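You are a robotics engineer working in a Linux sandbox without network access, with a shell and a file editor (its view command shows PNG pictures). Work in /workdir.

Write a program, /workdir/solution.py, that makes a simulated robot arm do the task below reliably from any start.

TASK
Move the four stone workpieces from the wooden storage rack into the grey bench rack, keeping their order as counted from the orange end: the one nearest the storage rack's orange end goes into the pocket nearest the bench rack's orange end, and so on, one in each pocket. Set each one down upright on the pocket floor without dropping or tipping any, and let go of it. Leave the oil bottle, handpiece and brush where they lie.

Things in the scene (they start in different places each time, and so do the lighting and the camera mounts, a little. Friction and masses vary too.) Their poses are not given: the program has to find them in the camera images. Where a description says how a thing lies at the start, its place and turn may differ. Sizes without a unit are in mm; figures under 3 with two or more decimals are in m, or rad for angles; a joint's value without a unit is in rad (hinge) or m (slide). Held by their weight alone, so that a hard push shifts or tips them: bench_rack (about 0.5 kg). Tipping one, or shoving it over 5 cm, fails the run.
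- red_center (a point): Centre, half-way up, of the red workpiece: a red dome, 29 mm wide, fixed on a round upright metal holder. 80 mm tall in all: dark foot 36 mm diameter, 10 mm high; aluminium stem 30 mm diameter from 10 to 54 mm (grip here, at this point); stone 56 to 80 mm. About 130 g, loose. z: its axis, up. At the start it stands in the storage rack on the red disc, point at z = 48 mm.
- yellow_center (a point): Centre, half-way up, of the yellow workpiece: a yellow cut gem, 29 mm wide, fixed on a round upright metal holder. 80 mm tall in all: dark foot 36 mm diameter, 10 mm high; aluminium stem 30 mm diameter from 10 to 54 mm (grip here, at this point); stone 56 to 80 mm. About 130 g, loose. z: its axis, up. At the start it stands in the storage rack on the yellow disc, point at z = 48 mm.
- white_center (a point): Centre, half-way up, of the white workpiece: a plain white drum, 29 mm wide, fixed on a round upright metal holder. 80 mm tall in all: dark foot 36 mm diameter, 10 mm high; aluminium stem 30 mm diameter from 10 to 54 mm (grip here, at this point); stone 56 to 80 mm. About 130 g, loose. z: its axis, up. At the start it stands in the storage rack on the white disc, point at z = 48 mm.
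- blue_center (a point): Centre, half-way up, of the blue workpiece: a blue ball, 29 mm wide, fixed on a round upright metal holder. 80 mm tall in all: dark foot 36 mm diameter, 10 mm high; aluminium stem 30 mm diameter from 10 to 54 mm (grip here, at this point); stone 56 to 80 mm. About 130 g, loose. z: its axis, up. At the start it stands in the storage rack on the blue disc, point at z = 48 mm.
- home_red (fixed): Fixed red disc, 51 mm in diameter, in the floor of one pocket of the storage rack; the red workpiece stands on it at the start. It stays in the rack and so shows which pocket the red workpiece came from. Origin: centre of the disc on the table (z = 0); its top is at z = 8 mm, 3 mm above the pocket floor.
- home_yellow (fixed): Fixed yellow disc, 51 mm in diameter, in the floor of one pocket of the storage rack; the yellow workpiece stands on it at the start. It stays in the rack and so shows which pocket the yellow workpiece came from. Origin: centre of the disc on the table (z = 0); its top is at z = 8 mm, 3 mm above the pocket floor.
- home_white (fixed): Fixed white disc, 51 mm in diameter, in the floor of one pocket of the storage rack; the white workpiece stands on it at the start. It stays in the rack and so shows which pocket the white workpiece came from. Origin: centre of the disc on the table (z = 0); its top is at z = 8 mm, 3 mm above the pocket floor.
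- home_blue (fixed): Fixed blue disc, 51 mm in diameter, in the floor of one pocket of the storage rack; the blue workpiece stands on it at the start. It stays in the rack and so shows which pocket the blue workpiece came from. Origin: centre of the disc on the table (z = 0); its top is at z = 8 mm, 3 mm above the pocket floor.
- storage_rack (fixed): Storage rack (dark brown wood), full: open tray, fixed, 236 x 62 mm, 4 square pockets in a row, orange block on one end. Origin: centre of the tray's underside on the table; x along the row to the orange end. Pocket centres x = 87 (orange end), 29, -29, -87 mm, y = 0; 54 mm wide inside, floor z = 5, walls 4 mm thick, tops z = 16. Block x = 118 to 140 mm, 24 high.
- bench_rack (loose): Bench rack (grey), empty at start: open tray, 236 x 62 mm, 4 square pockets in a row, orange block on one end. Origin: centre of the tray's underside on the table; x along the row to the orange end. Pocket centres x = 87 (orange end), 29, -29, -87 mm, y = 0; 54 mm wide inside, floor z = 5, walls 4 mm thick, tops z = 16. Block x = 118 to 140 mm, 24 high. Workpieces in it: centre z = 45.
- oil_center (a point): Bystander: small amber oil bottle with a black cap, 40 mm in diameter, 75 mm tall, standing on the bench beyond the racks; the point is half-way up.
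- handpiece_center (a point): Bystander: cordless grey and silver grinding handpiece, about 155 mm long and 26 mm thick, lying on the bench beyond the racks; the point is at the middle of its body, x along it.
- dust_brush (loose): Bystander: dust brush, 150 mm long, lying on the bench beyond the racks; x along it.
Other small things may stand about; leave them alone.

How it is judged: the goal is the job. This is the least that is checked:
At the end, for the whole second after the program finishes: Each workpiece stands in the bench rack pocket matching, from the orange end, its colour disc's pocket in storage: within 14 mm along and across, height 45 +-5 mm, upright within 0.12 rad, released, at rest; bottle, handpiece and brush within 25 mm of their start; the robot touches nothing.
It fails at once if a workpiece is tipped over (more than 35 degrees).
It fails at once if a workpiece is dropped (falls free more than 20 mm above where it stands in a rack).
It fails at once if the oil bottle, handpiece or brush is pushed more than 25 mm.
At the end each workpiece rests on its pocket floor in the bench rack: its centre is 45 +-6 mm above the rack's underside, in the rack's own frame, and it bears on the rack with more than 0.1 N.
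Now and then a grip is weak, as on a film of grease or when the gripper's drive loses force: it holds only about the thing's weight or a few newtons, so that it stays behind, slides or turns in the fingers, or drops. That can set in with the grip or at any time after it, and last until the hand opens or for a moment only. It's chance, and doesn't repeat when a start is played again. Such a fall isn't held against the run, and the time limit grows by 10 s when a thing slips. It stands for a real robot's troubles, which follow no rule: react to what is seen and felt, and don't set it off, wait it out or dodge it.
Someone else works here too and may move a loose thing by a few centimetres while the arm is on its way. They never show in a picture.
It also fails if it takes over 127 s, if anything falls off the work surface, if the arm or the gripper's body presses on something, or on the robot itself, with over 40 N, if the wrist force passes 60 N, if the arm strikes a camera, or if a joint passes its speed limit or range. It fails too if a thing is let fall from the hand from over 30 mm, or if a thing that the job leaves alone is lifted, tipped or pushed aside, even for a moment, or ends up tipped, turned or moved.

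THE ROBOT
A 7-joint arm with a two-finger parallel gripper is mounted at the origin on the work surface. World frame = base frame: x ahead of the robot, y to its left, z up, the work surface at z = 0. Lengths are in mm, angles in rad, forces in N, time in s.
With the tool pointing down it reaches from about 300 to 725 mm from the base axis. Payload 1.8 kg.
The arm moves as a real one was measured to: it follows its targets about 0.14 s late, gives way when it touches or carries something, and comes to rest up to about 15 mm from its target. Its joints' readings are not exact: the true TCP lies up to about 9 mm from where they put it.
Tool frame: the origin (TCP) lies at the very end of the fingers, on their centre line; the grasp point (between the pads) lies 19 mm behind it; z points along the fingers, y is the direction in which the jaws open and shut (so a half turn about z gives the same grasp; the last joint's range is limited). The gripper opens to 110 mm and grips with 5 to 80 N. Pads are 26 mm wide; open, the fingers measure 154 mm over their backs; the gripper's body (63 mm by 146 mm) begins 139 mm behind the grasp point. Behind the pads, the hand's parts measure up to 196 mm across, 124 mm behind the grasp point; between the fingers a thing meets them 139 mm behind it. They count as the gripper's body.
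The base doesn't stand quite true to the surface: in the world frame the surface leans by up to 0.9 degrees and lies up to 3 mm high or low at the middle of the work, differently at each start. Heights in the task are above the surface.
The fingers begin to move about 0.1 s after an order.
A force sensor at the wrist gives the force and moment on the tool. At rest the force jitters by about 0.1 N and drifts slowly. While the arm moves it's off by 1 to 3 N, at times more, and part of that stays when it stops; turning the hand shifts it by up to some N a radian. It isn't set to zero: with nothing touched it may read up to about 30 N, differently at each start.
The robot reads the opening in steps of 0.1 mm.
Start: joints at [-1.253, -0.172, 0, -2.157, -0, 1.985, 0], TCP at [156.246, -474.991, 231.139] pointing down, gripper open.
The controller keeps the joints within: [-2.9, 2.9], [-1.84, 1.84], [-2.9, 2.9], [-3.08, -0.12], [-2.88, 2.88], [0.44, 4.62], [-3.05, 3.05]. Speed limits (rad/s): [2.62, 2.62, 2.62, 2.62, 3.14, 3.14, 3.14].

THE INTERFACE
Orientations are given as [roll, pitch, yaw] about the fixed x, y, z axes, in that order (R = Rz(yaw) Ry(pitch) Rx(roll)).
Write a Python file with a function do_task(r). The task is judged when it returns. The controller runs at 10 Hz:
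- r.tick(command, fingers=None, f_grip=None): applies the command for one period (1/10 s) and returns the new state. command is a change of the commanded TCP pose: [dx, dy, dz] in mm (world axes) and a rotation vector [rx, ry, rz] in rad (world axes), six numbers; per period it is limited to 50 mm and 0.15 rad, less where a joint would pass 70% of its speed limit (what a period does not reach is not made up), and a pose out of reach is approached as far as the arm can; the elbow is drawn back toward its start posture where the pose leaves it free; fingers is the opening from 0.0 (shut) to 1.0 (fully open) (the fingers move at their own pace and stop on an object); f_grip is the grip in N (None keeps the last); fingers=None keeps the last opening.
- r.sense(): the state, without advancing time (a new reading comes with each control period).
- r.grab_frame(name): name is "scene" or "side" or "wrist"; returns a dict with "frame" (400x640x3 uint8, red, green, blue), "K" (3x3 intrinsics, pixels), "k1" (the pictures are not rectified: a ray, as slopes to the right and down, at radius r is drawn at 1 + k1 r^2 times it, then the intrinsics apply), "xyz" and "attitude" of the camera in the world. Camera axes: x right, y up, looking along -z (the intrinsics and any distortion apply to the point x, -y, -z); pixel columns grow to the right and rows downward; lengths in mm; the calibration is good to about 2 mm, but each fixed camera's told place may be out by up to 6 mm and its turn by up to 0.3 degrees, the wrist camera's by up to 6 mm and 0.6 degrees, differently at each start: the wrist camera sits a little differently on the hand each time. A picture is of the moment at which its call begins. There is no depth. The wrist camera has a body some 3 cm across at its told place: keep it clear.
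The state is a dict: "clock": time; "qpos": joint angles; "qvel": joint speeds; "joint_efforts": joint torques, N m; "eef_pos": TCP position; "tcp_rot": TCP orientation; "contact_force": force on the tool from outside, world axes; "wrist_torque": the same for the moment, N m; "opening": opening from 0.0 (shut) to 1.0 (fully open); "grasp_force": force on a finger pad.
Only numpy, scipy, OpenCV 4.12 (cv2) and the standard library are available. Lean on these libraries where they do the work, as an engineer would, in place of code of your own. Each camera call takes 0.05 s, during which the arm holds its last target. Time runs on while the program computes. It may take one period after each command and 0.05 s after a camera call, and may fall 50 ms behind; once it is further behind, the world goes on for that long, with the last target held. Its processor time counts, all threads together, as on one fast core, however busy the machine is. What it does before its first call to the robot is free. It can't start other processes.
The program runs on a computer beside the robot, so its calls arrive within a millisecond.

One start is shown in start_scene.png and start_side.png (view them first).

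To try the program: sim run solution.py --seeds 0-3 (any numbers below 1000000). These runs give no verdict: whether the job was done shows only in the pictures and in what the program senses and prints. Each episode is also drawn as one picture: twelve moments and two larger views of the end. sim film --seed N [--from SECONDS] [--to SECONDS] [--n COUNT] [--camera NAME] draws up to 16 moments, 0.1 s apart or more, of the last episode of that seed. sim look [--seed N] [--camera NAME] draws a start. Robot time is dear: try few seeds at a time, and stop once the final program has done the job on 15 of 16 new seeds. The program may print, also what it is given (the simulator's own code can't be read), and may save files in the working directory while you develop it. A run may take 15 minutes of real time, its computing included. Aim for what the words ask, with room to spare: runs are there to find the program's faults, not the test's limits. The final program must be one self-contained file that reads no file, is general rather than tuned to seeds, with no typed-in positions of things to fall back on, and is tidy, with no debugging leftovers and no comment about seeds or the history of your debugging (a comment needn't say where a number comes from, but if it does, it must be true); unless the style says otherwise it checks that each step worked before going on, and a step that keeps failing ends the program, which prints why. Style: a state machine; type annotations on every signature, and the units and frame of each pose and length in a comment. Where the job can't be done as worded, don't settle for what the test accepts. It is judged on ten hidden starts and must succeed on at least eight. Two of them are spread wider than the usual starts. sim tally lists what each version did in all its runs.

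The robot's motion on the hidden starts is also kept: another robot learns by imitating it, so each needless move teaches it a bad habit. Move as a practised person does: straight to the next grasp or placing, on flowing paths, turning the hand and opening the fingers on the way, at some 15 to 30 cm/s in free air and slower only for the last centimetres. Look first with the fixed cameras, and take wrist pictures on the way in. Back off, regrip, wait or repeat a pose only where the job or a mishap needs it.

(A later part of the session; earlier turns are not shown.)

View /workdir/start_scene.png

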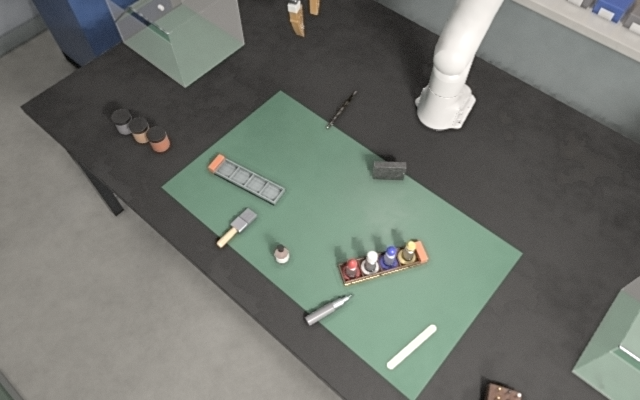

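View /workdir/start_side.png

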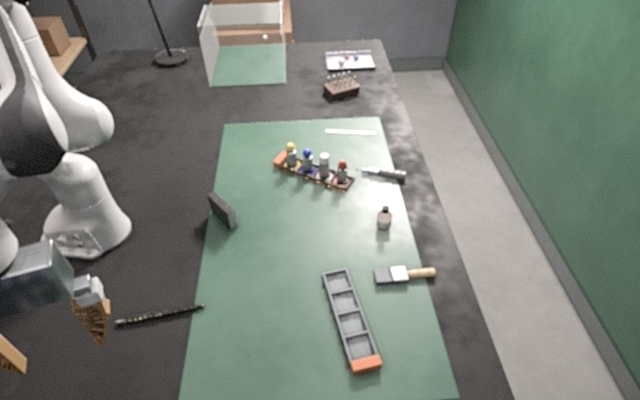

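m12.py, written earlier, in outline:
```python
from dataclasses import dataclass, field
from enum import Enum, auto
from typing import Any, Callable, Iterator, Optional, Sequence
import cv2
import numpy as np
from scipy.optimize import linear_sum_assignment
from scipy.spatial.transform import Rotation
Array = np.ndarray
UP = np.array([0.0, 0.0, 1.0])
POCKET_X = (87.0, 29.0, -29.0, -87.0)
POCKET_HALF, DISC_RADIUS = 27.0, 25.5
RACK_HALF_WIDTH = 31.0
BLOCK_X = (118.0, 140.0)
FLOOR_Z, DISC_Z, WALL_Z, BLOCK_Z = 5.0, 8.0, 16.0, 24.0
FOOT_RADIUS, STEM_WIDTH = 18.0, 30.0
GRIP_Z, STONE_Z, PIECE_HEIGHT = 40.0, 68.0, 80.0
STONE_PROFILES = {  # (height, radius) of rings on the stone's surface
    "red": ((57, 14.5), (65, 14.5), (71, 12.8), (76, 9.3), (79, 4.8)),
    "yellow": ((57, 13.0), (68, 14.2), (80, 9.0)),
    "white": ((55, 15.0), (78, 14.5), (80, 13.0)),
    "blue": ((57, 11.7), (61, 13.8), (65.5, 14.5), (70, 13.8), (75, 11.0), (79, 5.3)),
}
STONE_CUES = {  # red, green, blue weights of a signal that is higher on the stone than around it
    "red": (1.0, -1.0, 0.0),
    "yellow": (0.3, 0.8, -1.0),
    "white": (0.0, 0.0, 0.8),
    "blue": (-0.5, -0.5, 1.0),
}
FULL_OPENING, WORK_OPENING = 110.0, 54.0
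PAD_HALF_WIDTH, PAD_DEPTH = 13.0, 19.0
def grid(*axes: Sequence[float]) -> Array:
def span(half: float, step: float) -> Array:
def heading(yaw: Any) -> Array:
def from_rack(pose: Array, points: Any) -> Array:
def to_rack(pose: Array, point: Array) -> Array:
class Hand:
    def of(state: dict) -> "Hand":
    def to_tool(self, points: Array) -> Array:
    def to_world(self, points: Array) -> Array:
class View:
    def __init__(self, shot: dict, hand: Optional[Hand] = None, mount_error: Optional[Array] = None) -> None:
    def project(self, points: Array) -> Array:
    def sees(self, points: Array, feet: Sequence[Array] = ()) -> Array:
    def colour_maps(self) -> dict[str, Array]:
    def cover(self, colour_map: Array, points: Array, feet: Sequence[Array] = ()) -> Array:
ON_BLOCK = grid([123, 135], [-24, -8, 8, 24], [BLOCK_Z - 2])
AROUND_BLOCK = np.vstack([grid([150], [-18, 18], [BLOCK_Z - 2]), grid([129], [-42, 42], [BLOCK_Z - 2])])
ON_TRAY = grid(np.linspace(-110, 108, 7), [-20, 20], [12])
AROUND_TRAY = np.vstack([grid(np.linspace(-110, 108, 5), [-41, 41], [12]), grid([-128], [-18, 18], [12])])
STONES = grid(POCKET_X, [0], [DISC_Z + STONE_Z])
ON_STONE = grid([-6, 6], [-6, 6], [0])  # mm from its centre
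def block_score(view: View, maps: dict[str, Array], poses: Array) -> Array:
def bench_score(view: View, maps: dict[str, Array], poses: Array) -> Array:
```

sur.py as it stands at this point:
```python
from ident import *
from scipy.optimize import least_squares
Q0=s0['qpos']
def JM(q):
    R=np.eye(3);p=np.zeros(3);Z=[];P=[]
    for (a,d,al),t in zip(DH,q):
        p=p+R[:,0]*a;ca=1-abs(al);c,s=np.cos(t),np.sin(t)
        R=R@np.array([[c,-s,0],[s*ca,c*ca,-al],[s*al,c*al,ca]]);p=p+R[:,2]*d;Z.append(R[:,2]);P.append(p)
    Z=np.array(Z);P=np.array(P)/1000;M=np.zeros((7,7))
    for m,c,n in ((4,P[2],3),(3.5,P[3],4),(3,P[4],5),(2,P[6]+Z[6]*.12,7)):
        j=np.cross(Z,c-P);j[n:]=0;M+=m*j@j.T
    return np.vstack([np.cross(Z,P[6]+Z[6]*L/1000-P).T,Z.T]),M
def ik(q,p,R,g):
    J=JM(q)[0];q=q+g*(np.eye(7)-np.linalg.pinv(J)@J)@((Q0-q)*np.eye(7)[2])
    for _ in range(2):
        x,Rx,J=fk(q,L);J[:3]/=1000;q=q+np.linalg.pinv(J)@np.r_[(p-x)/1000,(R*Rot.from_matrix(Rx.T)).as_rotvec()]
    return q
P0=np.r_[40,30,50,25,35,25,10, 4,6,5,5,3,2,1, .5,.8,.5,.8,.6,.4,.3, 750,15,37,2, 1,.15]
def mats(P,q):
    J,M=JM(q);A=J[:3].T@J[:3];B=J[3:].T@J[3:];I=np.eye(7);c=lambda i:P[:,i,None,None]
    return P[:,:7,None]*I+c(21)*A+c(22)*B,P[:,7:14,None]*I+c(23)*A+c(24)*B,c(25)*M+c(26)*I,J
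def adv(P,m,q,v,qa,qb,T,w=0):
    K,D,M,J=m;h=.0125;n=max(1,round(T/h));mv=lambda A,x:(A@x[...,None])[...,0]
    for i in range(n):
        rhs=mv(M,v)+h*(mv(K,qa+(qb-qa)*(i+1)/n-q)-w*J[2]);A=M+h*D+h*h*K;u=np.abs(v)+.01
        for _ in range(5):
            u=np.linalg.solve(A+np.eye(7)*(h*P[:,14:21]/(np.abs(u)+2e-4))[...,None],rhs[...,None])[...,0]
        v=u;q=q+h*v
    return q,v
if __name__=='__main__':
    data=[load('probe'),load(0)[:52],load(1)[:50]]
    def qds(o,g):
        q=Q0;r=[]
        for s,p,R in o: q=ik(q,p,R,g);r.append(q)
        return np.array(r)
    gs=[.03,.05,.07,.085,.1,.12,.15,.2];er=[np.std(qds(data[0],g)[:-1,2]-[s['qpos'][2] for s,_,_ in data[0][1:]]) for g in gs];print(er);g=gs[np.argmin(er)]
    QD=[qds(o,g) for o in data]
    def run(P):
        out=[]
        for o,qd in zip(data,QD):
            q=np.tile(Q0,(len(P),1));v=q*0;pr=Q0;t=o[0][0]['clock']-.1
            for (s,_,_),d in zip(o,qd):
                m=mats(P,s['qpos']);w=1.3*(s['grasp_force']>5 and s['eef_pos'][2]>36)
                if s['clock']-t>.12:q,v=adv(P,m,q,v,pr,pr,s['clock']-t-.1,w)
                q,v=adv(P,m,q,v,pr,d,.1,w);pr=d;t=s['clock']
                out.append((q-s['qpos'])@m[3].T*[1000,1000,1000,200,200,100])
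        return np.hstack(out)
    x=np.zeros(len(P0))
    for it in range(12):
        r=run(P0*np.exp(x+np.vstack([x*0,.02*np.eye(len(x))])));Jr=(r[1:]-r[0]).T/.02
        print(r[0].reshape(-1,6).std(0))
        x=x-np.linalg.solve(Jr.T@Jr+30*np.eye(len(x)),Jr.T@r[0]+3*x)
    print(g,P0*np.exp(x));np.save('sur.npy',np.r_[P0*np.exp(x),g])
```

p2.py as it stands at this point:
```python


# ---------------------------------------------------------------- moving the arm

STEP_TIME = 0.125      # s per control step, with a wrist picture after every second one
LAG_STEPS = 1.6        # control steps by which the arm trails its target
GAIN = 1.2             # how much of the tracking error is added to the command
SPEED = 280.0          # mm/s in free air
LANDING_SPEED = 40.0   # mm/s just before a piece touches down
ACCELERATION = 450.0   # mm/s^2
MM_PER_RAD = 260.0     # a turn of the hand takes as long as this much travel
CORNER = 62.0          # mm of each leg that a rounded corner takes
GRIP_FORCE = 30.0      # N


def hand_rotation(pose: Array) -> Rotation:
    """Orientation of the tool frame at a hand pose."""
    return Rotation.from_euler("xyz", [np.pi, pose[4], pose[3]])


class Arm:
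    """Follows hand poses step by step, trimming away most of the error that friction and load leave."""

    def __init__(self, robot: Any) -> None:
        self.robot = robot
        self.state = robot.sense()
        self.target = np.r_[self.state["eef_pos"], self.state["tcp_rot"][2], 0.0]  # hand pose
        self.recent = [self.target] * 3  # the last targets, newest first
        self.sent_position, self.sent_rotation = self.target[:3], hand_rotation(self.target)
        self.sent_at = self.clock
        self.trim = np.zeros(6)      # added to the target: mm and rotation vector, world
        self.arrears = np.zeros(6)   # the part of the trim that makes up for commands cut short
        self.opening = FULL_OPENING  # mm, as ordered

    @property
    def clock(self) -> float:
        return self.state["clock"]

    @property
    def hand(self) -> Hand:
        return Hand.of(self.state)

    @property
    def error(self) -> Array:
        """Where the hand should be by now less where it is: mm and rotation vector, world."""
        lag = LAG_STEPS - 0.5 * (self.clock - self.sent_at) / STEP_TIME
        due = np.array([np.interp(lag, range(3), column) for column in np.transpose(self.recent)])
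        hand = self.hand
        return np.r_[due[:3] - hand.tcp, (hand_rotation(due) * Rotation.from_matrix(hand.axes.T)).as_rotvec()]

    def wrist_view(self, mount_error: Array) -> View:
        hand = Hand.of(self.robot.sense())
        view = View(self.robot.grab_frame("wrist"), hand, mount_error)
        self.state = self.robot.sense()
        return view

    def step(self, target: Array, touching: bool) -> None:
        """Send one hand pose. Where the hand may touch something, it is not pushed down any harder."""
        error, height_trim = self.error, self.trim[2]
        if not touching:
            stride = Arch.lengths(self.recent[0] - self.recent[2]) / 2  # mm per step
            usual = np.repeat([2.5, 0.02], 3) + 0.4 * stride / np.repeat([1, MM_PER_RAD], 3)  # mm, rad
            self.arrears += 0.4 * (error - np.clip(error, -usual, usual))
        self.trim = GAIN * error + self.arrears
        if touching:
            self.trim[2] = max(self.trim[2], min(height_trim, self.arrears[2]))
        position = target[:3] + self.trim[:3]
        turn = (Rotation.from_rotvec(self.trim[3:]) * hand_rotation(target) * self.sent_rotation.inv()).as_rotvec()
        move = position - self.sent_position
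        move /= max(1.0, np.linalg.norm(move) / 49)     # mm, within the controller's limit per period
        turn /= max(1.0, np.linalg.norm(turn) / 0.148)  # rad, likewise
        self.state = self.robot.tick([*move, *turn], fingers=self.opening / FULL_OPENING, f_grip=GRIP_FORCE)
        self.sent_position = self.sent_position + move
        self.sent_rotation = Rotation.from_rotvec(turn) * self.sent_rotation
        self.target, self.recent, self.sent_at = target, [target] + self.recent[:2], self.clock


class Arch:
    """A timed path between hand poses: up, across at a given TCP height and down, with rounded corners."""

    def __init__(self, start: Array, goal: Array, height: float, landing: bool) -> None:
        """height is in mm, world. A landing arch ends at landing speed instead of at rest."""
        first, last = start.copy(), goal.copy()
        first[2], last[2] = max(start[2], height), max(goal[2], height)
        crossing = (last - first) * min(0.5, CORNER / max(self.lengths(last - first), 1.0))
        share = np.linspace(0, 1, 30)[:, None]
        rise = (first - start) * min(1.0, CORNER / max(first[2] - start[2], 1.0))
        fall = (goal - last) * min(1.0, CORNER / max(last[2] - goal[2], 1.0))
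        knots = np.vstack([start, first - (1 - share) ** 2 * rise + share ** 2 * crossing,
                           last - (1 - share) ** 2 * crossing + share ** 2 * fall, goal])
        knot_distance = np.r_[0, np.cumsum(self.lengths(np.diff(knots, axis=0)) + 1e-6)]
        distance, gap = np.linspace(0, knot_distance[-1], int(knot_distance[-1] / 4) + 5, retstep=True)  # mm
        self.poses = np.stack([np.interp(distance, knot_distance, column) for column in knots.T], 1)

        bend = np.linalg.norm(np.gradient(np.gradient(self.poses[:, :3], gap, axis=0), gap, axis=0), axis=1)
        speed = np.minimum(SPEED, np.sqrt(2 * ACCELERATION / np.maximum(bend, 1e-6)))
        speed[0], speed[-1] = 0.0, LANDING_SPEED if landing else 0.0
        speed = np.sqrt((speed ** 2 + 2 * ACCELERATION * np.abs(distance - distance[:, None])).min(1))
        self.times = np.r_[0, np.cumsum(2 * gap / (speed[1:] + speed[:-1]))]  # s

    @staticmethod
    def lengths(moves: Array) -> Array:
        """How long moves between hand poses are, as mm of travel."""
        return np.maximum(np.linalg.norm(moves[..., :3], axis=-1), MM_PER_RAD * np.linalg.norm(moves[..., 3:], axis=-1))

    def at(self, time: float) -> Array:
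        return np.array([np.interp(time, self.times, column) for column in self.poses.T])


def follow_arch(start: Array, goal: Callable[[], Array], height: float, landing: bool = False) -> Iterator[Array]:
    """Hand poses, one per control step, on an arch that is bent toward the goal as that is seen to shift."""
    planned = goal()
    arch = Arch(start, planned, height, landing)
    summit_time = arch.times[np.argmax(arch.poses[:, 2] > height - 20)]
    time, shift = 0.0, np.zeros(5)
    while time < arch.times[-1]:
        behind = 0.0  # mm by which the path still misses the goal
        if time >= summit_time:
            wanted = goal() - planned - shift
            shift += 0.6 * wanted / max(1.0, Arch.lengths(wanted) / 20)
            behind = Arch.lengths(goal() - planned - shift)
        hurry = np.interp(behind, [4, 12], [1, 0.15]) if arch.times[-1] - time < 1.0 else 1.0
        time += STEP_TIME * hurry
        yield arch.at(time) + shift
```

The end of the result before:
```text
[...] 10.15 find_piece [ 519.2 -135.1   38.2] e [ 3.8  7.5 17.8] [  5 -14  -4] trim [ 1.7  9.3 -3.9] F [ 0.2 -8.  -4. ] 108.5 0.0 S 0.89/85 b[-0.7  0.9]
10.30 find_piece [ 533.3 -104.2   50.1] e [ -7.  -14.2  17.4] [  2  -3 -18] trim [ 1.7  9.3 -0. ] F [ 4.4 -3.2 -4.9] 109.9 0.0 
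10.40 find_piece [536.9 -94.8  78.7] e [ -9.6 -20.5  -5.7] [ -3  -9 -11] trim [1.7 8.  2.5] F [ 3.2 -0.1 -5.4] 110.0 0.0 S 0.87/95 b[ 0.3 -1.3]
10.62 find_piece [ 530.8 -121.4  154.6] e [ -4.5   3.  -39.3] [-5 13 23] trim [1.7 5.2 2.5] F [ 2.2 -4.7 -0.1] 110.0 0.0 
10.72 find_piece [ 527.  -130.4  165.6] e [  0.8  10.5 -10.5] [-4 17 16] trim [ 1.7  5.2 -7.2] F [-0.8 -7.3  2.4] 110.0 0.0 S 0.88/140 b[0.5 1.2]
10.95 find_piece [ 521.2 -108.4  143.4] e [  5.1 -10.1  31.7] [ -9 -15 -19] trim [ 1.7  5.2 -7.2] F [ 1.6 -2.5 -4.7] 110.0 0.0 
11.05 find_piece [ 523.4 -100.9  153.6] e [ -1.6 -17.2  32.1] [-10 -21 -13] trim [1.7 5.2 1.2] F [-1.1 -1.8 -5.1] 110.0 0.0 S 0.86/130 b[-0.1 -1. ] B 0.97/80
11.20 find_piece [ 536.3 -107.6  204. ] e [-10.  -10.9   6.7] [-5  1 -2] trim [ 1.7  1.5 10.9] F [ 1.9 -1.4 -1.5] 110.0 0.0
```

```bash
cd /workdir; python3 - <<'E'
s=open('sur.py').read()
s=s.replace("data=[load('probe'),load(0)[:52],load(1)[:50]]","data=[load('probe'),load(0)[:52],load(1)[:74]]")
s=s.replace("750,15,37,2, 1,.15]","400,15,37,2, 1,.15,.02]")
s=s.replace("def adv(P,m,q,v,qa,qb,T,w=0):","F=[0]\ndef adv(P,m,q,v,qa,qb,T,w=0):")
s=s.replace("        rhs=mv(M,v)+h*(mv(K,qa+(qb-qa)*(i+1)/n-q)-w*J[2]);A=M+h*D+h*h*K","        F[0]=F[0]+(qa+(qb-qa)*(i+1)/n-F[0])*h/(h+P[:,27:28]);rhs=mv(M,v)+h*(mv(K,F[0]-q)-w*J[2]);A=M+h*D")
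s=s.replace("v=q*0;pr=Q0;","v=q*0;F[0]=q;pr=Q0;").replace("s['eef_pos'][2]>36","s['eef_pos'][2]>31").replace("range(12)","range(16)").replace("30*np.eye(len(x)),Jr.T@r[0]+3*x","200*np.eye(len(x)),Jr.T@r[0]+20*x")
open('sur.py','w').write(s)
E
export OPENBLAS_NUM_THREADS=1; time python3 sur.py
```

```text
[np.float64(0.077098591594848), np.float64(0.034682134103669895), np.float64(0.009158046213101371), np.float64(0.023513042940813196), np.float64(0.04062084023928312), np.float64(0.059937714136820176), np.float64(0.0822412296554123), np.float64(0.10733341162255511)]
[3.064 3.942 2.357 1.732 1.108 0.567]
[1.905 1.848 1.363 0.728 0.525 0.385]
[1.63  1.272 1.403 0.659 0.505 0.28 ]
[1.622 1.169 1.508 0.676 0.545 0.286]
[1.62  1.153 1.542 0.685 0.562 0.294]
[1.622 1.15  1.566 0.687 0.573 0.299]
[1.625 1.152 1.58  0.688 0.578 0.302]
[1.627 1.154 1.587 0.688 0.58  0.304]
[1.629 1.155 1.592 0.688 0.582 0.304]
[1.631 1.156 1.595 0.687 0.583 0.305]
[1.632 1.157 1.597 0.687 0.584 0.305]
[1.633 1.158 1.598 0.686 0.584 0.305]
[1.634 1.158 1.6   0.686 0.585 0.305]
[1.634 1.159 1.6   0.686 0.585 0.305]
[1.635 1.159 1.601 0.686 0.585 0.305]
[1.635 1.159 1.602 0.685 0.586 0.304]
0.07 [ 59.068  20.087  40.51    8.269  42.926  28.23   10.751   8.632   3.832   4.169   2.183   3.627   3.072   1.284   0.523   0.512   0.465   0.348   1.333   0.368   0.369 129.363   8.985  10.407
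   1.278   0.571   0.092   0.021]

real	0m7.872s
user	0m7.756s
sys	0m0.104s
```

```bash
cd /workdir; python3 - <<'E'
s=open('p2.py').read()
s=s.replace("GAIN = 1.2             # how much of the tracking error is added to the command","GAIN = 1.0             # how much of the tracking error is added to the command\nSWING_GAIN = 0.0       # the same for the swing about the base, which rings at a high gain")
s=s.replace("        self.trim = GAIN * error + self.arrears\n","""        swing = np.r_[heading(np.arctan2(target[0], -target[1])), np.zeros(3)]
        self.trim = GAIN * error + (SWING_GAIN - GAIN) * (error @ swing) * swing + self.arrears
""").replace("+= 0.4 * (error","+= KI * (error").replace("GRIP_FORCE = ","KI=.2\nGRIP_FORCE = ")
open('p2.py','w').write(s)
E
cat p1.py p2.py > m12.py; cat > tune.py <<'E'
from sur import *
import m12,sur
from m12 import follow_arch,Arm
from multiprocessing import Pool
PP=np.load('sur.npy')
class Bot:
    def __init__(s,rng):
        s.P=PP[None,:-1].copy();s.P[:,14:21]*=rng.uniform(.7,1.4,7);s.P[:,25]*=rng.uniform(1,1.2);s.q=Q0[None].copy();s.v=s.q*0;s.qd=Q0;s.t=0;sur.F[0]=s.q;s.w=0
    def sense(s):
        x,R,_=fk(s.q[0],L);return dict(clock=s.t,eef_pos=x,tcp_rot=Rot.from_matrix(R).as_euler('xyz'),opening=1,qpos=s.q[0])
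    def tick(s,c,**k):
        x,R,_=fk(s.qd,L);qn=ik(s.qd,x+c[:3],Rot.from_rotvec(c[3:])*Rot.from_matrix(R),PP[-1]);s.m=mats(s.P,s.q[0])
        s.q,s.v=adv(s.P,s.m,s.q,s.v,s.qd,qn,.1,s.w);s.qd=qn;s.t+=.1;return s.sense()
    def wait(s): s.q,s.v=adv(s.P,s.m,s.q,s.v,s.qd,s.qd,.05,s.w);s.t+=.05
def trial(seed):
    rng=np.random.default_rng(seed);b=Bot(rng);arm=Arm(b);n=0;out=[]
    for leg,sg in enumerate((1,-1,1)):
        r=rng.uniform(440,740);a=sg*rng.uniform(.1,.6);g=np.r_[r*np.cos(a),r*np.sin(a),30,rng.uniform(-.8,.8),0];st=arm.target;b.w=.7*(leg==1)
        path=list(follow_arch(st,lambda:g,130));E=[];lat=0
        for t in path+[g]*12:
            arm.step(t,False);n+=1
            if n%2==0:b.wait();arm.state=b.sense()
            x=arm.hand.tcp;E.append(x-g[:3])
            if x[2]<70: lat=max(lat,min(np.hypot(*(x-g[:3])[:2]),np.hypot(*(x-st[:3])[:2])))
        E=np.array(E);low=E[len(path)//2:];k=len(path)+1
        out.append([np.hypot(*low[low[:,2]<16,:2].T).max(),np.hypot(*E[k,:2]),abs(E[k,2]),-low[:,2].min(),np.ptp(E[-6:],axis=0).max(),lat,np.hypot(*low[low[:,2]<62,:2].T).max()])
    return out
def ev(a):
    m12.GAIN,m12.SWING_GAIN,m12.LAG_STEPS,m12.KI=a
    o=np.vstack([trial(s) for s in range(5)]);return a,o.mean(0),o.max(0)
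if __name__=='__main__':
    np.set_printoptions(precision=1)
    R=Pool(4).map(ev,[(1.2,1.2,1.6,.4)]+[(g,s,l,.2) for g in (0,.5,.8,1.2,1.8) for s in (0,.3) for l in (1.4,1.7)])
    for r in R:print(*r)
E
export OPENBLAS_NUM_THREADS=1; time python3 tune.py
```

```text
(1.2, 1.2, 1.6, 0.4) [2.7 1.5 1.2 1.5 1.7 3.4 5.9] [ 4.3  4.   3.3  3.8  4.7  5.5 11. ]
(0, 0, 1.4, 0.2) [5.5 2.9 2.6 3.4 0.6 5.9 6.8] [ 7.6  4.7  5.2  5.4  1.3  9.6 11.7]
(0, 0, 1.7, 0.2) [8.8 5.9 1.7 2.5 0.7 8.8 9.2] [12.9  9.8  4.3  4.6  1.2 12.9 12.9]
(0, 0.3, 1.4, 0.2) [5.4 2.7 2.6 3.4 0.5 5.6 6.2] [7.6 4.6 5.1 5.4 1.3 8.1 9.9]
(0, 0.3, 1.7, 0.2) [6.3 3.4 1.7 2.5 0.5 6.5 6.9] [9.2 5.4 4.2 4.6 1.2 9.2 9.9]
(0.5, 0, 1.4, 0.2) [4.  1.7 1.4 2.9 0.5 5.2 6.5] [ 6.3  3.1  3.9  5.6  1.1  8.4 11.3]
(0.5, 0, 1.7, 0.2) [6.9 4.4 1.1 1.6 0.8 7.7 9.1] [10.2  8.8  3.   3.5  1.4 10.7 12.8]
(0.5, 0.3, 1.4, 0.2) [3.8 1.5 1.4 2.9 0.5 4.7 5.7] [6.1 2.7 3.9 5.6 1.  6.6 9.3]
(0.5, 0.3, 1.7, 0.2) [5.1 2.2 1.1 1.6 0.5 6.1 7.6] [ 7.   4.   2.9  3.4  1.5  8.2 11.5]
(0.8, 0, 1.4, 0.2) [3.1 1.8 1.  2.6 0.5 4.6 6. ] [ 5.4  2.9  2.6  6.   1.1  8.  11.2]
(0.8, 0, 1.7, 0.2) [5.7 3.8 1.4 1.6 0.9 6.8 8.6] [ 9.4  8.4  2.4  3.2  2.1 10.1 13.2]
(0.8, 0.3, 1.4, 0.2) [3.  1.6 1.  2.6 0.5 3.9 5.2] [5.4 2.4 2.6 6.  0.9 5.9 9.2]
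(0.8, 0.3, 1.7, 0.2) [3.7 1.6 1.4 1.6 0.6 5.2 7.4] [ 6.6  3.4  2.3  3.2  2.1  7.7 11.9]
(1.2, 0, 1.4, 0.2) [2.9 2.3 1.5 2.4 0.7 4.1 5.6] [ 4.3  4.   3.2  5.3  1.7  7.5 11.5]
(1.2, 0, 1.7, 0.2) [5.  3.9 1.1 1.6 1.  5.4 7.9] [ 9.   8.5  4.1  3.4  2.3  9.  13.9]
(1.2, 0.3, 1.4, 0.2) [2.8 2.1 1.5 2.4 0.6 3.4 4.6] [4.4 3.6 3.2 5.3 1.6 5.2 9.3]
(1.2, 0.3, 1.7, 0.2) [2.9 1.6 1.1 1.6 0.6 3.6 6.7] [ 6.   3.6  4.   3.4  2.3  6.  12.5]
(1.8, 0, 1.4, 0.2) [5.7 3.8 4.8 5.  5.5 6.1 7.1] [11.1  6.2 11.4 11.1 20.6 11.1 11.1]
(1.8, 0, 1.7, 0.2) [6.6 4.7 2.9 3.3 4.3 6.9 8.9] [10.5  8.3  5.4  7.3 18.8 10.5 13.2]
(1.8, 0.3, 1.4, 0.2) [5.6 3.7 4.8 5.  5.5 5.7 6.4] [11.1  6.2 11.1 11.7 20.5 11.1 11.1]
(1.8, 0.3, 1.7, 0.2) [4.7 2.9 2.9 3.2 3.8 5.2 7.5] [ 9.7  5.7  5.   7.3 18.5  9.7 12.7]

real	0m7.856s
user	0m26.385s
sys	0m0.076s
```

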